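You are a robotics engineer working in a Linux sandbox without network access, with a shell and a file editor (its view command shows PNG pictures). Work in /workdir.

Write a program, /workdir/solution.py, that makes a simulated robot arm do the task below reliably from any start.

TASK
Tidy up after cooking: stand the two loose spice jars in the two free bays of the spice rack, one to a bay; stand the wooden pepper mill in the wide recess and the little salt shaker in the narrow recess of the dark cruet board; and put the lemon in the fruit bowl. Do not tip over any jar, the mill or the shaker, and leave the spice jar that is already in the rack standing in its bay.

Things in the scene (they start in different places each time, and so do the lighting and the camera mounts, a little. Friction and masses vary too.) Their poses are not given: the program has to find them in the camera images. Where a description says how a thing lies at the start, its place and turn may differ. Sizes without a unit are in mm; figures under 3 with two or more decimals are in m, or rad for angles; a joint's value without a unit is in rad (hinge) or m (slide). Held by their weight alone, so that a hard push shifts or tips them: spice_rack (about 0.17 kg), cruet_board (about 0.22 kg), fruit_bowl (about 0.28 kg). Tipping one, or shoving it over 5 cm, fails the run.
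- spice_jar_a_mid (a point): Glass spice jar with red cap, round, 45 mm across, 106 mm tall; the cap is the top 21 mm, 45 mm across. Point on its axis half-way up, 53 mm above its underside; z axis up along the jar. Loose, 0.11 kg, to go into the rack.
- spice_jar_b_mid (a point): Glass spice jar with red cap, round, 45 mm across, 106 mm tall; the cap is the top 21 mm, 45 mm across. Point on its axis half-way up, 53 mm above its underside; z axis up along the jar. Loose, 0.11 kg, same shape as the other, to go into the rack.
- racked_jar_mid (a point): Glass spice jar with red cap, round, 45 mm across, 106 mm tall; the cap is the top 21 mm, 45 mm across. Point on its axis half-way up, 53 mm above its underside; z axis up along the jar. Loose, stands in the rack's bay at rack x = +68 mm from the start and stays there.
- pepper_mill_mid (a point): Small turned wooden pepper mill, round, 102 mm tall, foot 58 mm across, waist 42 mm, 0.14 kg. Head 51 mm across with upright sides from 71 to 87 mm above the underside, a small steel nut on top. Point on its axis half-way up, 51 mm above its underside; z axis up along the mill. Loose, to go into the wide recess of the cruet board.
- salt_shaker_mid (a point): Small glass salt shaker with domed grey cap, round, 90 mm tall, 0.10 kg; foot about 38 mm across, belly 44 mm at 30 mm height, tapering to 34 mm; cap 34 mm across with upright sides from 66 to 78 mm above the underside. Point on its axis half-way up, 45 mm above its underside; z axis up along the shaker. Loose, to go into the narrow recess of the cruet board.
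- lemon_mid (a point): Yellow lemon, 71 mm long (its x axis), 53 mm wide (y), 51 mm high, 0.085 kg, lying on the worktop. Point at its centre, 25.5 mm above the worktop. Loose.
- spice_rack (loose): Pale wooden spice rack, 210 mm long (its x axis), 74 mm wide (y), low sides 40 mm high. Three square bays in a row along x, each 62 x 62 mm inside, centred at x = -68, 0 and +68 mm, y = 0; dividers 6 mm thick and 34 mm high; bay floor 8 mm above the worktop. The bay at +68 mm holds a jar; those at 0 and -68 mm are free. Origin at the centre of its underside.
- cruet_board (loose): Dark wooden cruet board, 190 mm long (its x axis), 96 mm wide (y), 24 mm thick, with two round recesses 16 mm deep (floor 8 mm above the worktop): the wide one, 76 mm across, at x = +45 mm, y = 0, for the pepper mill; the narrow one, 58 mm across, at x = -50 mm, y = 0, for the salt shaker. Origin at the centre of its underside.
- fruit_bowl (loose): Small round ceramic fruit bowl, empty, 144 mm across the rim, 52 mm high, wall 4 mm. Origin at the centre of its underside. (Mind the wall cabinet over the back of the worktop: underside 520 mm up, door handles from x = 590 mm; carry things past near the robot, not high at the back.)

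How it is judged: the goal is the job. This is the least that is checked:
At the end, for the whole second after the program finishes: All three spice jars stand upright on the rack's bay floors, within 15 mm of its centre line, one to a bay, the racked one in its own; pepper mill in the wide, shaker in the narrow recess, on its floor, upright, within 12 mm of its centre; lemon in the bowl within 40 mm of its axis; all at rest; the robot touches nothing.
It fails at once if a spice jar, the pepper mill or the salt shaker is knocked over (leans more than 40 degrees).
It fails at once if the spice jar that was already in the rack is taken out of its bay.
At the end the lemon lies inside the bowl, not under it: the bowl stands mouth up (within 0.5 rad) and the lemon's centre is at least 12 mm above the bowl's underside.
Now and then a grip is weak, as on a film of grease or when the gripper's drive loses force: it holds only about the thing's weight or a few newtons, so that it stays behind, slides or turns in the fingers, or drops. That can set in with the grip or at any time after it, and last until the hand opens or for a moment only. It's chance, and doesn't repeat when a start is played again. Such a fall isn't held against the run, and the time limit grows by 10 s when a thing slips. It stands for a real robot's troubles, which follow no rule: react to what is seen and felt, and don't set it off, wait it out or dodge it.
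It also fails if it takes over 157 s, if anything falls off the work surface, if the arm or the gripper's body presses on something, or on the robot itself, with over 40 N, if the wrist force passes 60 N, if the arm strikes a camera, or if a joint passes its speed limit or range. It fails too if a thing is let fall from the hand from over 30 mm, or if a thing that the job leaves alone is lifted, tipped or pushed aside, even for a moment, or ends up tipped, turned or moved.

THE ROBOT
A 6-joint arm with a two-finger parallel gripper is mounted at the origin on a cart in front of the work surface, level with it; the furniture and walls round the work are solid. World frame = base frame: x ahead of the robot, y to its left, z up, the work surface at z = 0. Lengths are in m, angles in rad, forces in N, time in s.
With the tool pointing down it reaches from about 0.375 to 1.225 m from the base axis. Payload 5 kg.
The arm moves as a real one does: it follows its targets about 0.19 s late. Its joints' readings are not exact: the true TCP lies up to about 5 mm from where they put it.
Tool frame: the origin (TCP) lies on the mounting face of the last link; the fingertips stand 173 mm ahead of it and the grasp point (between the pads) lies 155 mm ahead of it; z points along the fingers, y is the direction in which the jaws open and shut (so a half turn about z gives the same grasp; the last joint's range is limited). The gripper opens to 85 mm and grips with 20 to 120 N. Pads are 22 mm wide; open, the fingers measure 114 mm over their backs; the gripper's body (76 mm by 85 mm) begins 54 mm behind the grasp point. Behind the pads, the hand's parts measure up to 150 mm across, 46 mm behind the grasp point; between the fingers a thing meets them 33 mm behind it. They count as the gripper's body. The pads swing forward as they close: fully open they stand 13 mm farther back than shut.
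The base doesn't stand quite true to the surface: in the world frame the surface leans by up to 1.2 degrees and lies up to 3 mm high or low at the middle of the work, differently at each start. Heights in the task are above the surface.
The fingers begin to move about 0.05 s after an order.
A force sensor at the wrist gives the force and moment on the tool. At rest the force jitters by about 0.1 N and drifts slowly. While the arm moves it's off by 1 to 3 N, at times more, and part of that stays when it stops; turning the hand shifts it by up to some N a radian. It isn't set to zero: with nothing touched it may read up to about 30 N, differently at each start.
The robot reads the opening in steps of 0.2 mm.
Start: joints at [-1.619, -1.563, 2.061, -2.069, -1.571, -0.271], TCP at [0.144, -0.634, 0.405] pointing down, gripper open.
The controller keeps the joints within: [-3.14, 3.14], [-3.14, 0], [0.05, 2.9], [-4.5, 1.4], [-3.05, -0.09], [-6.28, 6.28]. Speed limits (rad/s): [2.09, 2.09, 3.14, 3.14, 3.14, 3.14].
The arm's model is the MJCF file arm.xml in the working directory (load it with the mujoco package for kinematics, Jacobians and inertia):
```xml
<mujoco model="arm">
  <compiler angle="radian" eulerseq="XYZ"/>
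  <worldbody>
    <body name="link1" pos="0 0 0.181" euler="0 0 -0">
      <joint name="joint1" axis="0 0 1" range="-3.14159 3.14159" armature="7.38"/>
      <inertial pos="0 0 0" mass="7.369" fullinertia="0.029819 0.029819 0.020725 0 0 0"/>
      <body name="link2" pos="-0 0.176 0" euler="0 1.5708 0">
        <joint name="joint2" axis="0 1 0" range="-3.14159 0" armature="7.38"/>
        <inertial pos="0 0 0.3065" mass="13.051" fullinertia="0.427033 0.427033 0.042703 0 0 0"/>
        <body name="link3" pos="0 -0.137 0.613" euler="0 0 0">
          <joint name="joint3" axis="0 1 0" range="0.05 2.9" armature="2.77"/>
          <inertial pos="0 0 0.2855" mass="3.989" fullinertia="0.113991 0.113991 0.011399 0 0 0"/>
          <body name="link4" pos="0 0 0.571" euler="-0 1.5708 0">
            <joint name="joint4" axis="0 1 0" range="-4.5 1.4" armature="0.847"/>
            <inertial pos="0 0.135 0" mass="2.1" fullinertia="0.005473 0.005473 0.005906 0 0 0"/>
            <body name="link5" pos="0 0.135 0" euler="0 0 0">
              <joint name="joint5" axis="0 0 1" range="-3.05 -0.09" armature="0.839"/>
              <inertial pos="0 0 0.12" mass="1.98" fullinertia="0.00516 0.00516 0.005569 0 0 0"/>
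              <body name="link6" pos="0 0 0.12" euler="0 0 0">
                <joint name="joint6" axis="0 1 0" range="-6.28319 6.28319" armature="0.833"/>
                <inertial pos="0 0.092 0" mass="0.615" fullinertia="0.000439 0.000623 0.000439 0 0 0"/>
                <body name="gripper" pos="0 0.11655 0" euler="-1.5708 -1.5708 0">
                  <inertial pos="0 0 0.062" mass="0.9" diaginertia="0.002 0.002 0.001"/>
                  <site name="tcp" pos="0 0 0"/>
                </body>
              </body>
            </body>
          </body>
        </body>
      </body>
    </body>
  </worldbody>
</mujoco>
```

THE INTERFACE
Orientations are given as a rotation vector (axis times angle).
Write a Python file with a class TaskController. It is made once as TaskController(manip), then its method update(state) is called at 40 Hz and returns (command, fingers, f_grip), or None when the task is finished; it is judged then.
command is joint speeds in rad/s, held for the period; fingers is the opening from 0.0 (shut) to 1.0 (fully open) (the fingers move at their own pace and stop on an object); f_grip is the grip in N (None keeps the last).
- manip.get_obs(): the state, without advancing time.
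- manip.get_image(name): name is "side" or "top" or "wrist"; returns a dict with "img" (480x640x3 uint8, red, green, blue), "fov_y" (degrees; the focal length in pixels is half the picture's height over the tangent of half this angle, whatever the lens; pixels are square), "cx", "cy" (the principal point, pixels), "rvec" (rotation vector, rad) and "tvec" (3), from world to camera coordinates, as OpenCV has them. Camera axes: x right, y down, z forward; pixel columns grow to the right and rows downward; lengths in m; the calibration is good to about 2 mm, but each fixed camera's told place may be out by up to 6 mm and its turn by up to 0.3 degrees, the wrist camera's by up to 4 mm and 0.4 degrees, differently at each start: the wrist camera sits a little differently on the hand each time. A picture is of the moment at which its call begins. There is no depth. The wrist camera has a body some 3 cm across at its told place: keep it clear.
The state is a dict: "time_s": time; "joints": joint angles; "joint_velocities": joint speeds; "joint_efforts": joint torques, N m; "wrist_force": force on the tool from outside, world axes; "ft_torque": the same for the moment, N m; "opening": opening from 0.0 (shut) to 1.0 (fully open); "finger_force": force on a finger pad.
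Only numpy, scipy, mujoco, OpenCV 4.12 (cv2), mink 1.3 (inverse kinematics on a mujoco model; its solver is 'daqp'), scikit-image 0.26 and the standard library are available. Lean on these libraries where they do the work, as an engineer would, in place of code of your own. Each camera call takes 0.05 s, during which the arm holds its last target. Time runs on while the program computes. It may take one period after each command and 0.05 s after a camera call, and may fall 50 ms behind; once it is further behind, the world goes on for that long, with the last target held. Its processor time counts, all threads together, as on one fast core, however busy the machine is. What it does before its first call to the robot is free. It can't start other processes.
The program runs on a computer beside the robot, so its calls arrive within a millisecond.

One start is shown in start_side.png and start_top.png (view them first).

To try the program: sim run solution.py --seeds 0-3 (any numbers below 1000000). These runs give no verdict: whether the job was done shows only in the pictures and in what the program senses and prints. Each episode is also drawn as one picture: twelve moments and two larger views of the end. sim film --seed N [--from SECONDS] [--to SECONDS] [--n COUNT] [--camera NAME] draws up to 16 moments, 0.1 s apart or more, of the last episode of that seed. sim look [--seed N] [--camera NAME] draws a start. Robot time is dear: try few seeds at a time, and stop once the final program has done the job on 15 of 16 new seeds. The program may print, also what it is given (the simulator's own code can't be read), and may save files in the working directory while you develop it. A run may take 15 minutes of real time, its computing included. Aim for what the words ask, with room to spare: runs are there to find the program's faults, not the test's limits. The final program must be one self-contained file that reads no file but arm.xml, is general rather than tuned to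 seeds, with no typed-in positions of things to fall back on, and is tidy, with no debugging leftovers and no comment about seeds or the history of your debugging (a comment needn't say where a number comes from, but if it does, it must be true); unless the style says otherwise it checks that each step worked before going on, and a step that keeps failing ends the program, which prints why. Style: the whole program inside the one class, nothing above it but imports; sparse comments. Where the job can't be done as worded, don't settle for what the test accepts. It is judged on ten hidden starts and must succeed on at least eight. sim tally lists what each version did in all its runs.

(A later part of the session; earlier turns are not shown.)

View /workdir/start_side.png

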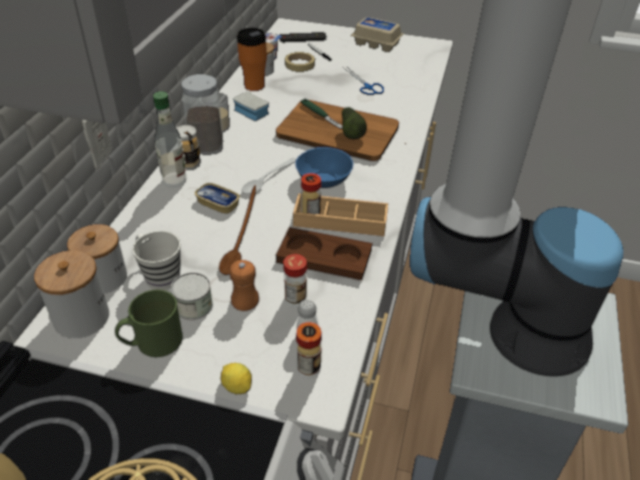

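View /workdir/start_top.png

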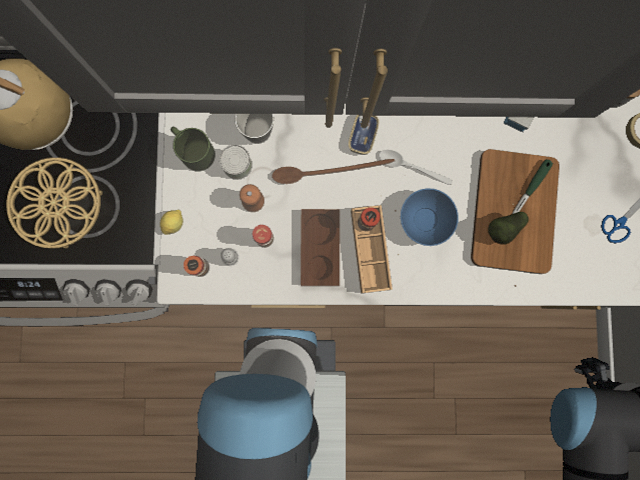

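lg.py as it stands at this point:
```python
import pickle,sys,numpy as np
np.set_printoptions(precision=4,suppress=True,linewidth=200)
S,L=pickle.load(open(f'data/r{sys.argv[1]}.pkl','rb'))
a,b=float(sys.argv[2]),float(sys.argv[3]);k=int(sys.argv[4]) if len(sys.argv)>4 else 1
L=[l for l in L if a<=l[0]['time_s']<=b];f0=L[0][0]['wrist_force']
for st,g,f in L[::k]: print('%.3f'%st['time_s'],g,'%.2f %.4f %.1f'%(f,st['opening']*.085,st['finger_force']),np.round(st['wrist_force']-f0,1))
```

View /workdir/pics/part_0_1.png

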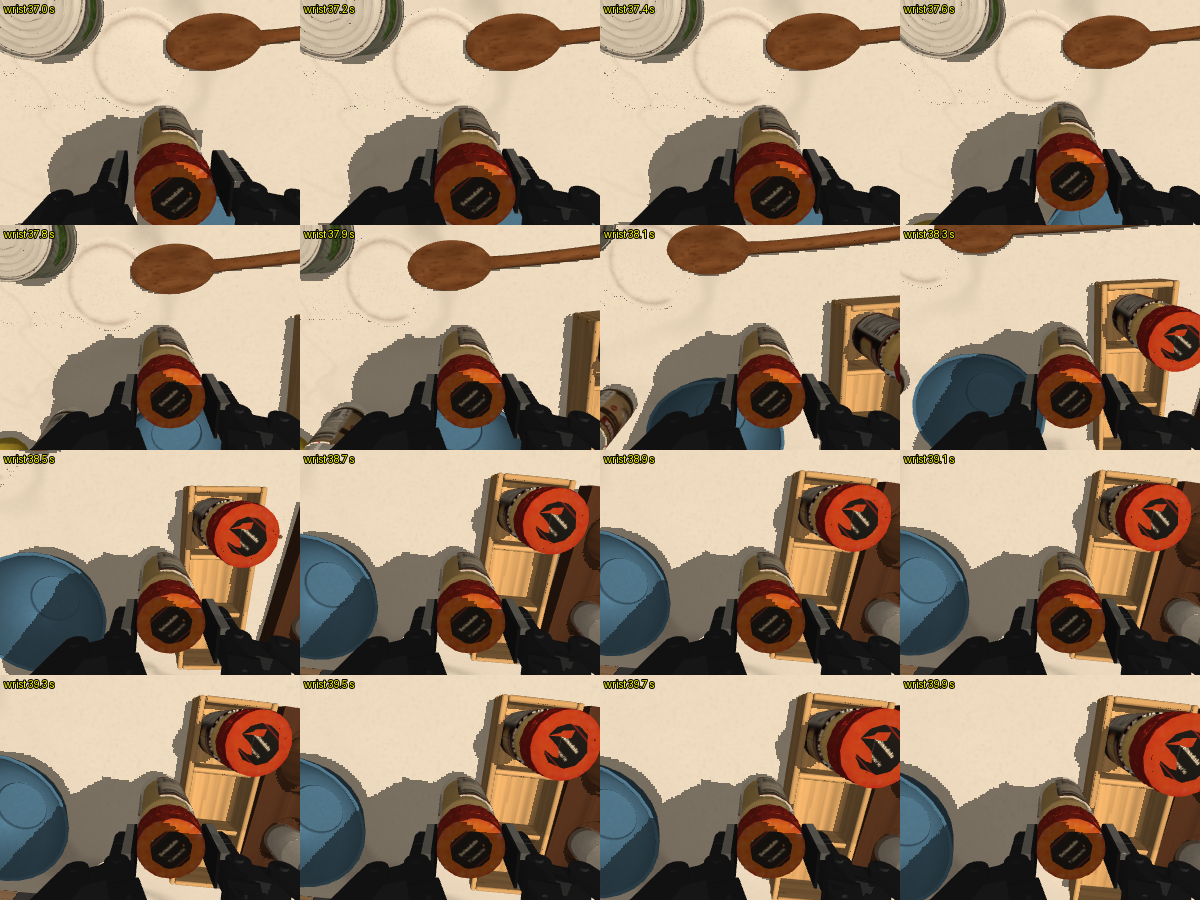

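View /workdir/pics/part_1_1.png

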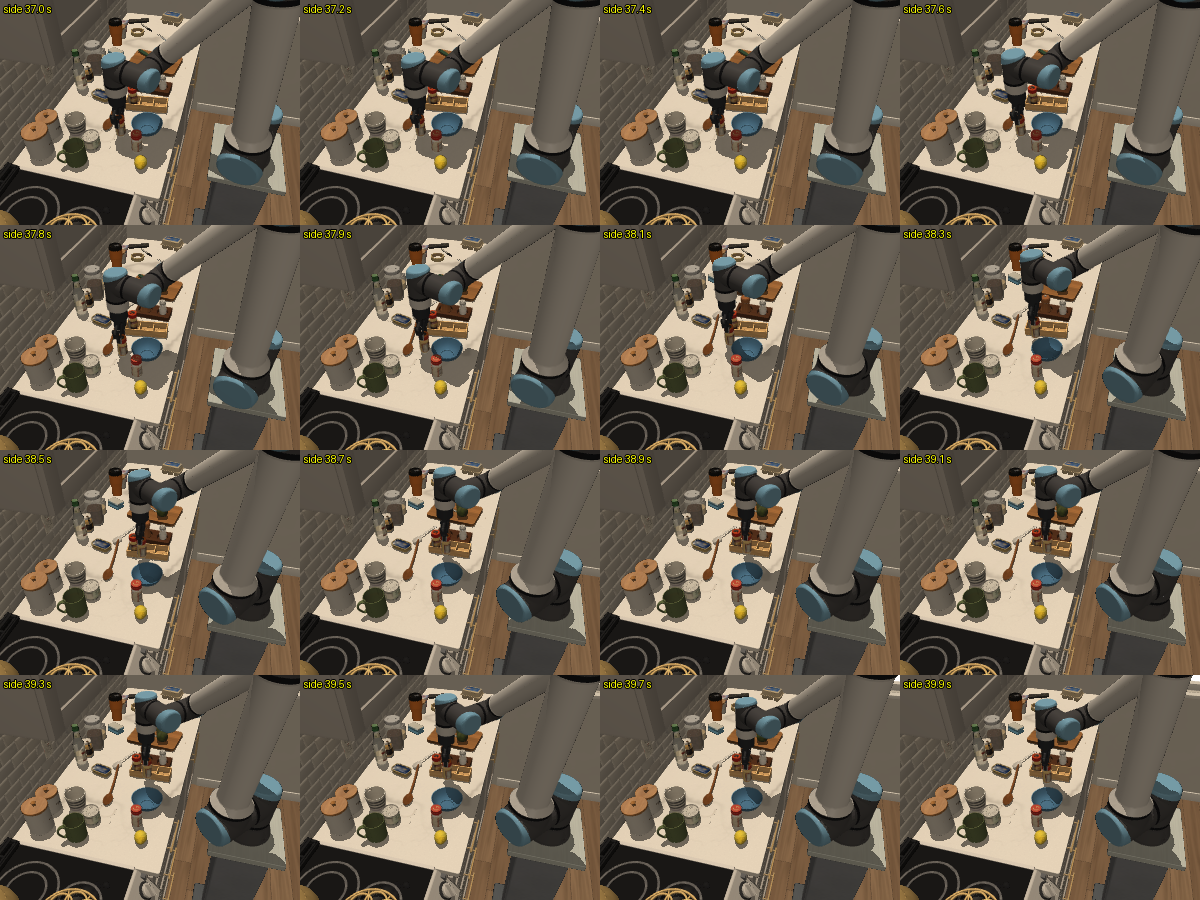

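```bash
cd /workdir; cat > sh.py <<'E'
import pickle,sys,numpy as np,cv2
S,L=pickle.load(open(f'data/r{sys.argv[1]}.pkl','rb'))
a,b=float(sys.argv[2]),float(sys.argv[3])
o=[]
for s in S:
    if a<=s['t']<=b:
        im=cv2.resize(s['img'][...,::-1],(480,360),interpolation=cv2.INTER_AREA);cv2.putText(im,'%.1f'%s['t'],(5,20),0,.7,(0,255,0),2);o.append(im)
o=o[:20]
while len(o)%4:o.append(o[0]*0)
cv2.imwrite('m.png',np.vstack([np.hstack(o[k:k+4]) for k in range(0,len(o),4)]))
E
python sh.py -0.05779 15 70
```

View /workdir/m.png

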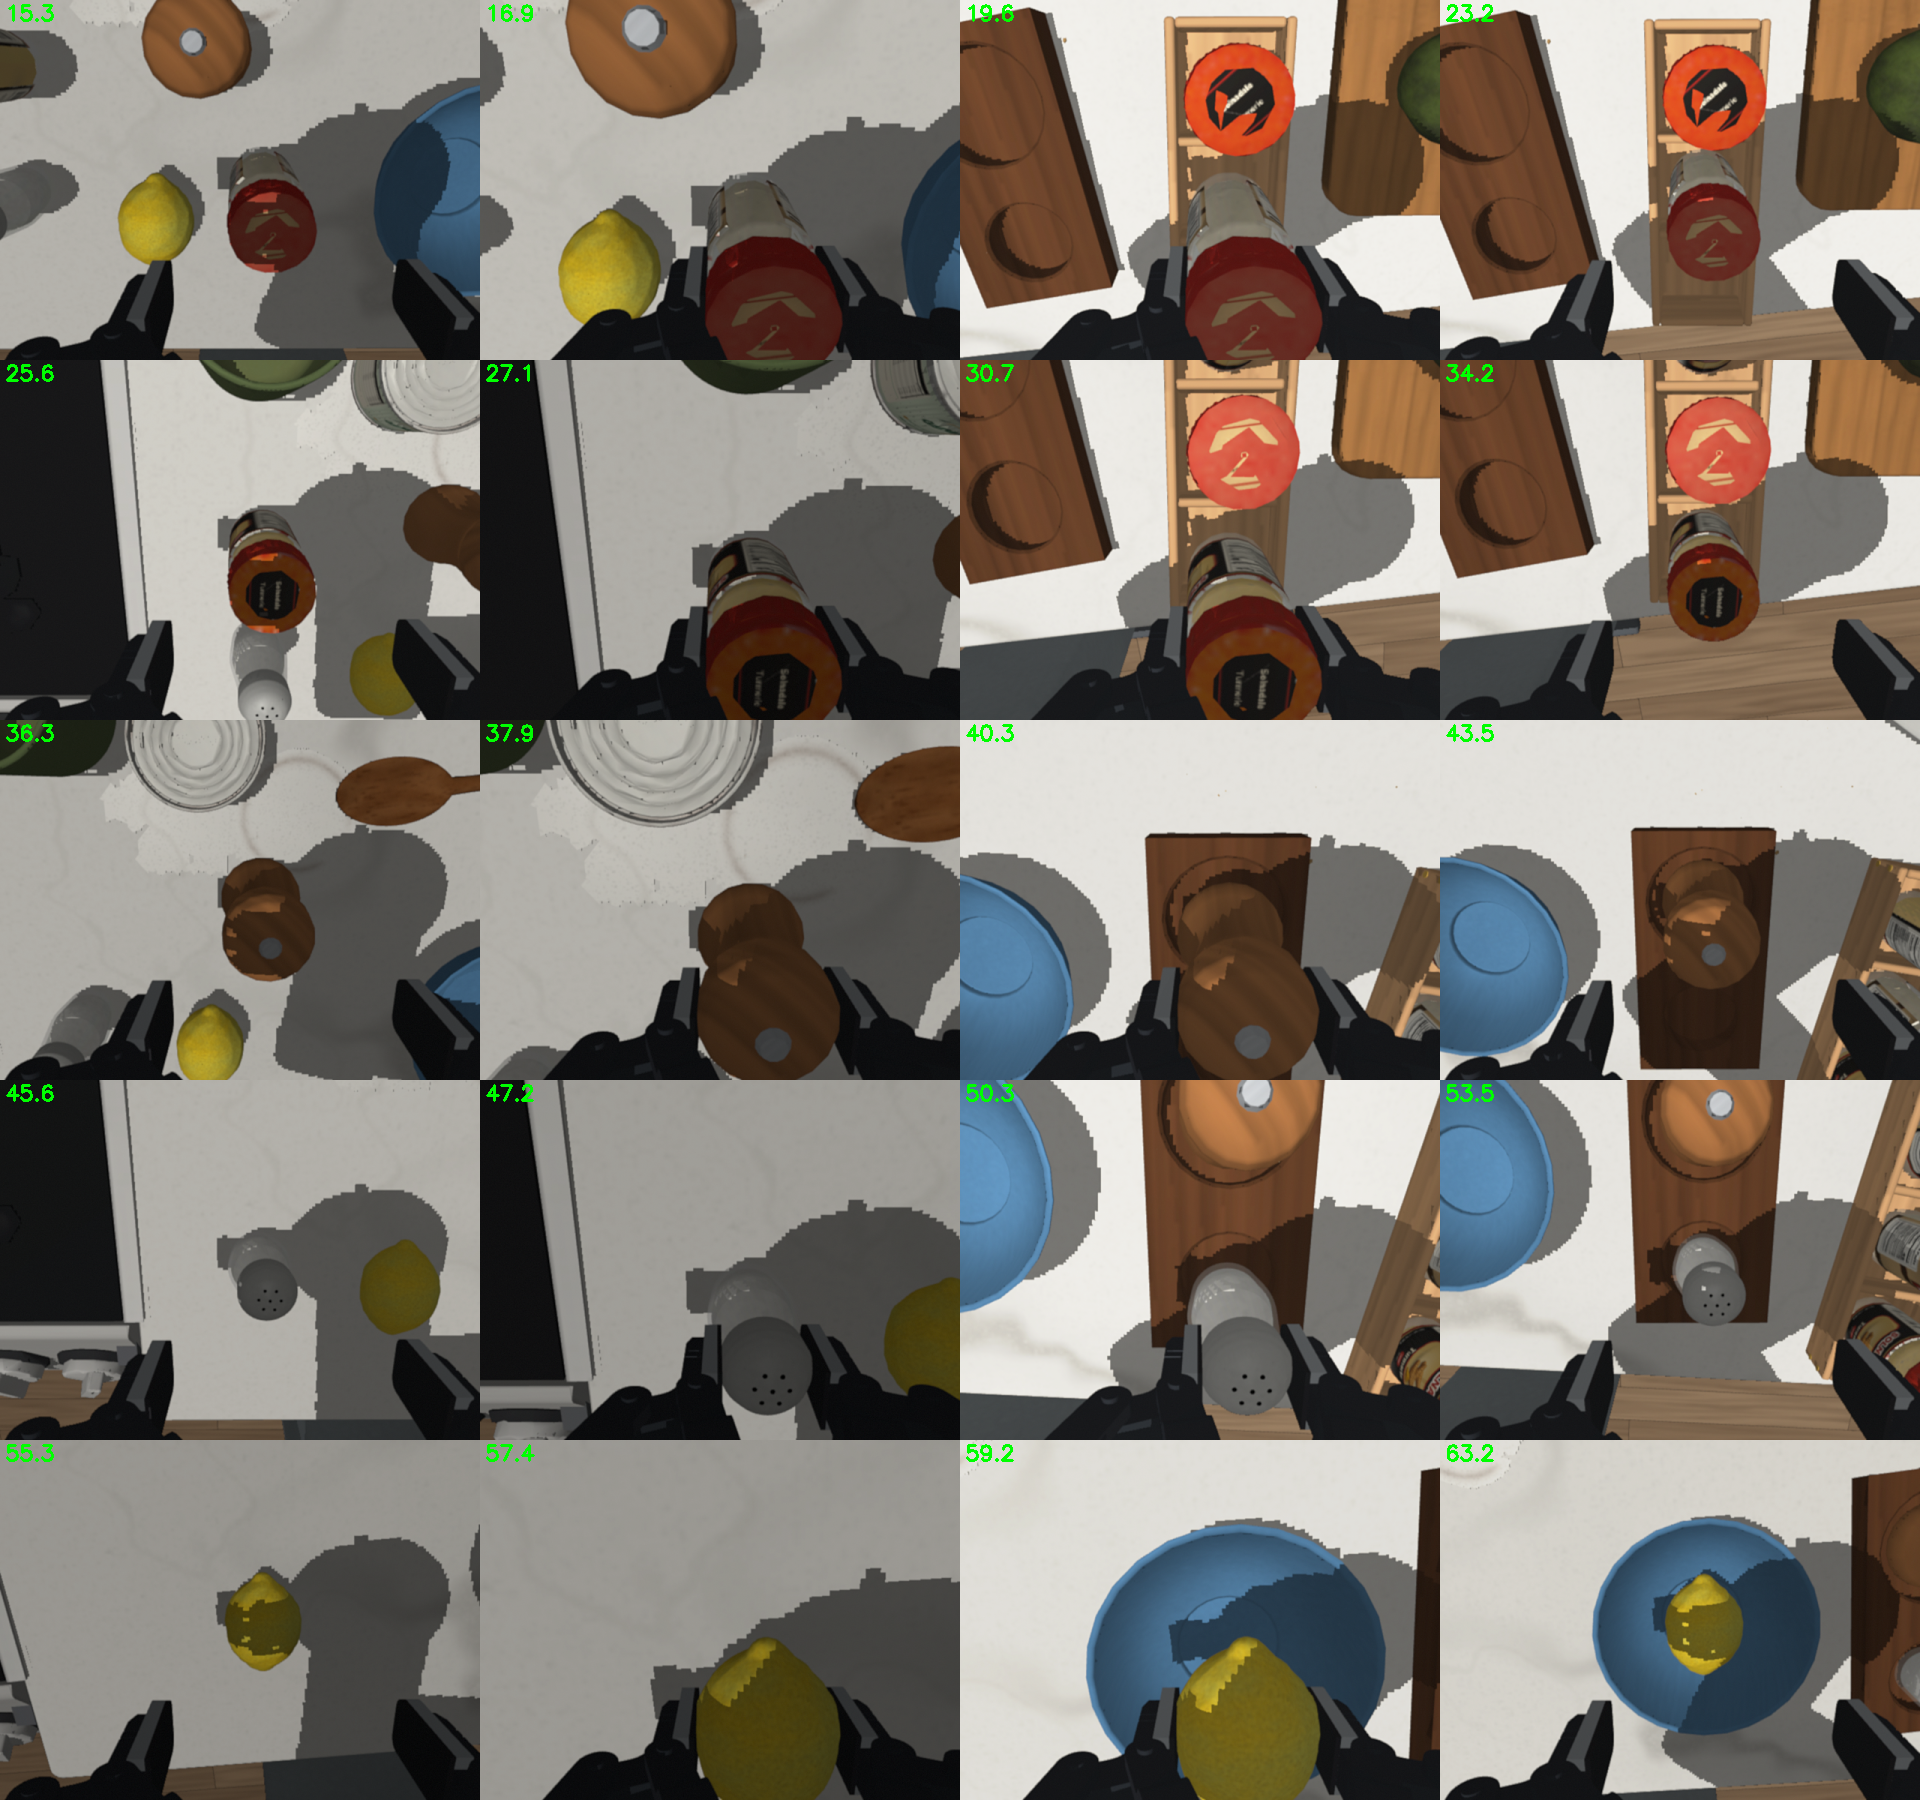

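```bash
cd /workdir; cat > rp.py <<'E'
import pickle,numpy as np,cv2,importlib,solution
np.set_printoptions(precision=4,suppress=True,linewidth=200)
class M:
    def get_image(s,n): return s.shot
def at(tag,t):
    S,L=pickle.load(open(f'data/r{tag}.pkl','rb'))
    s=min(S,key=lambda s:abs(s['t']-t));m=M();m.shot=s
    c=solution.TaskController(m);c.mount=s['mount'];c.lean=s['lean'];c.state={'joints':s['q'],'time_s':t};return c,s
E
cat > t2.py <<'E'
from rp import *
import scipy.optimize as so
o=so.least_squares
def ls(*a,**k):
    r=o(*a,**k);print(r.x,len(r.fun),np.round(r.fun,1));return r
so.least_squares=ls
for t in (37.9,40.3):
    c,s=at('-0.05779',t);print(c.hand());print(c.in_hand(c.new_thing('mill',[0,0])))
E
python t2.py
```

```text
[ 0.5658  0.0748  0.0803  0.     -0.0007]
[ 0.5634  0.0739 -0.0032  0.0035] 76 [ 0.   0.4  0.9  1.4  0.9  1.   1.1  0.7  0.2  0.3 -0.   0.2 -0.3 -0.1 -0.4 -0.2 -0.2  0.   0.2  0.   0.5  0.8  0.6  0.9  0.7  1.  -0.  -0.7 -1.  -1.4 -2.9 -2.9 -2.4 -1.9 -1.9 -1.3 -0.2  1.3  2.4
  2.9  2.9  3.3  3.2  3.6  4.1  4.   4.3  3.7  4.2  4.5  4.3  4.   4.1  3.8  3.1  3.3  3.   3.   2.8  2.   0.7 -0.6 -0.8 -1.3 -1.8 -2.4 -2.9 -2.4 -1.4 -0.9 -0.6  0.2 -0.  -0.  -2.1  0. ]
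[ 0.5571  0.0725 -0.0105 -0.0219] 76 [-1.1 -0.4  0.4  0.3  0.5  0.7  0.4  0.5  0.   0.1  0.2  0.8  0.2 -0.2  0.3  0.3 -0.3 -0.3  0.1  0.6  0.5  0.4  0.3  0.1 -0.1 -0.8 -1.4 -2.1 -2.9 -4.  -4.4 -4.4 -3.9 -3.4 -2.9 -2.6 -1.5 -0.8 -0.6
  0.4  0.1 -0.   0.3  0.2  0.6  0.5  0.5  0.5  0.4  0.4  0.4  0.5  0.4  0.5  0.1 -0.3  0.4 -0.2  0.  -0.2 -1.  -1.7 -2.3 -2.7 -3.2 -3.7 -4.3 -4.3 -3.8 -3.3 -2.6 -1.4 -0.  -0.  -6.5 -0. ]
[-0.0001 -0.0004]
[ 0.5178 -0.2616  0.1219  0.0568  0.0002]
[ 0.519  -0.2615  0.0417  0.0568] 76 [ 1.2  1.5  1.8  1.8  1.6  1.5  1.3  1.2  0.7  1.1  1.1  1.   1.   0.5  1.   1.   1.5  1.5  1.1  1.6  2.1  2.2  2.3  2.5  2.6  1.8  1.3  1.   0.2 -0.2 -0.7 -1.2 -1.2 -0.7  0.3  0.5  1.7  2.4  3.6
  4.1  4.2  4.9  5.   5.1  5.1  5.2  5.3  5.9  5.4  4.9  4.9  4.9  4.9  5.4  4.8  4.3  3.7  3.7  3.6  2.9  2.3  1.1 -0.1 -1.2 -1.2 -1.7 -2.2 -1.7 -1.2 -0.2  0.7  0.9  0.  -0.  -0.2  0. ]
[ 0.519  -0.2616  0.0412  0.0568] 76 [ 0.4  0.7  1.1  1.1  0.9  0.8  0.6  0.5  0.  -0.  -0.1 -0.2 -0.2 -0.7 -0.3 -0.3  0.2  0.2 -0.3  0.8  1.3  1.3  1.4  1.   1.1  0.7  0.2  0.3  0.  -0.9 -1.4 -1.9 -1.4 -0.4  0.1  0.7  1.9  3.   3.7
  4.2  4.4  4.5  4.6  4.7  4.7  4.8  4.9  5.   5.   5.   5.1  5.1  5.1  5.1  5.1  5.   5.   5.   4.4  3.8  3.2  2.6  0.9 -0.1 -0.6 -1.1 -1.6 -1.6 -1.1 -0.6  0.8  0.6  0.  -0.  -0.4  0. ]
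None
```

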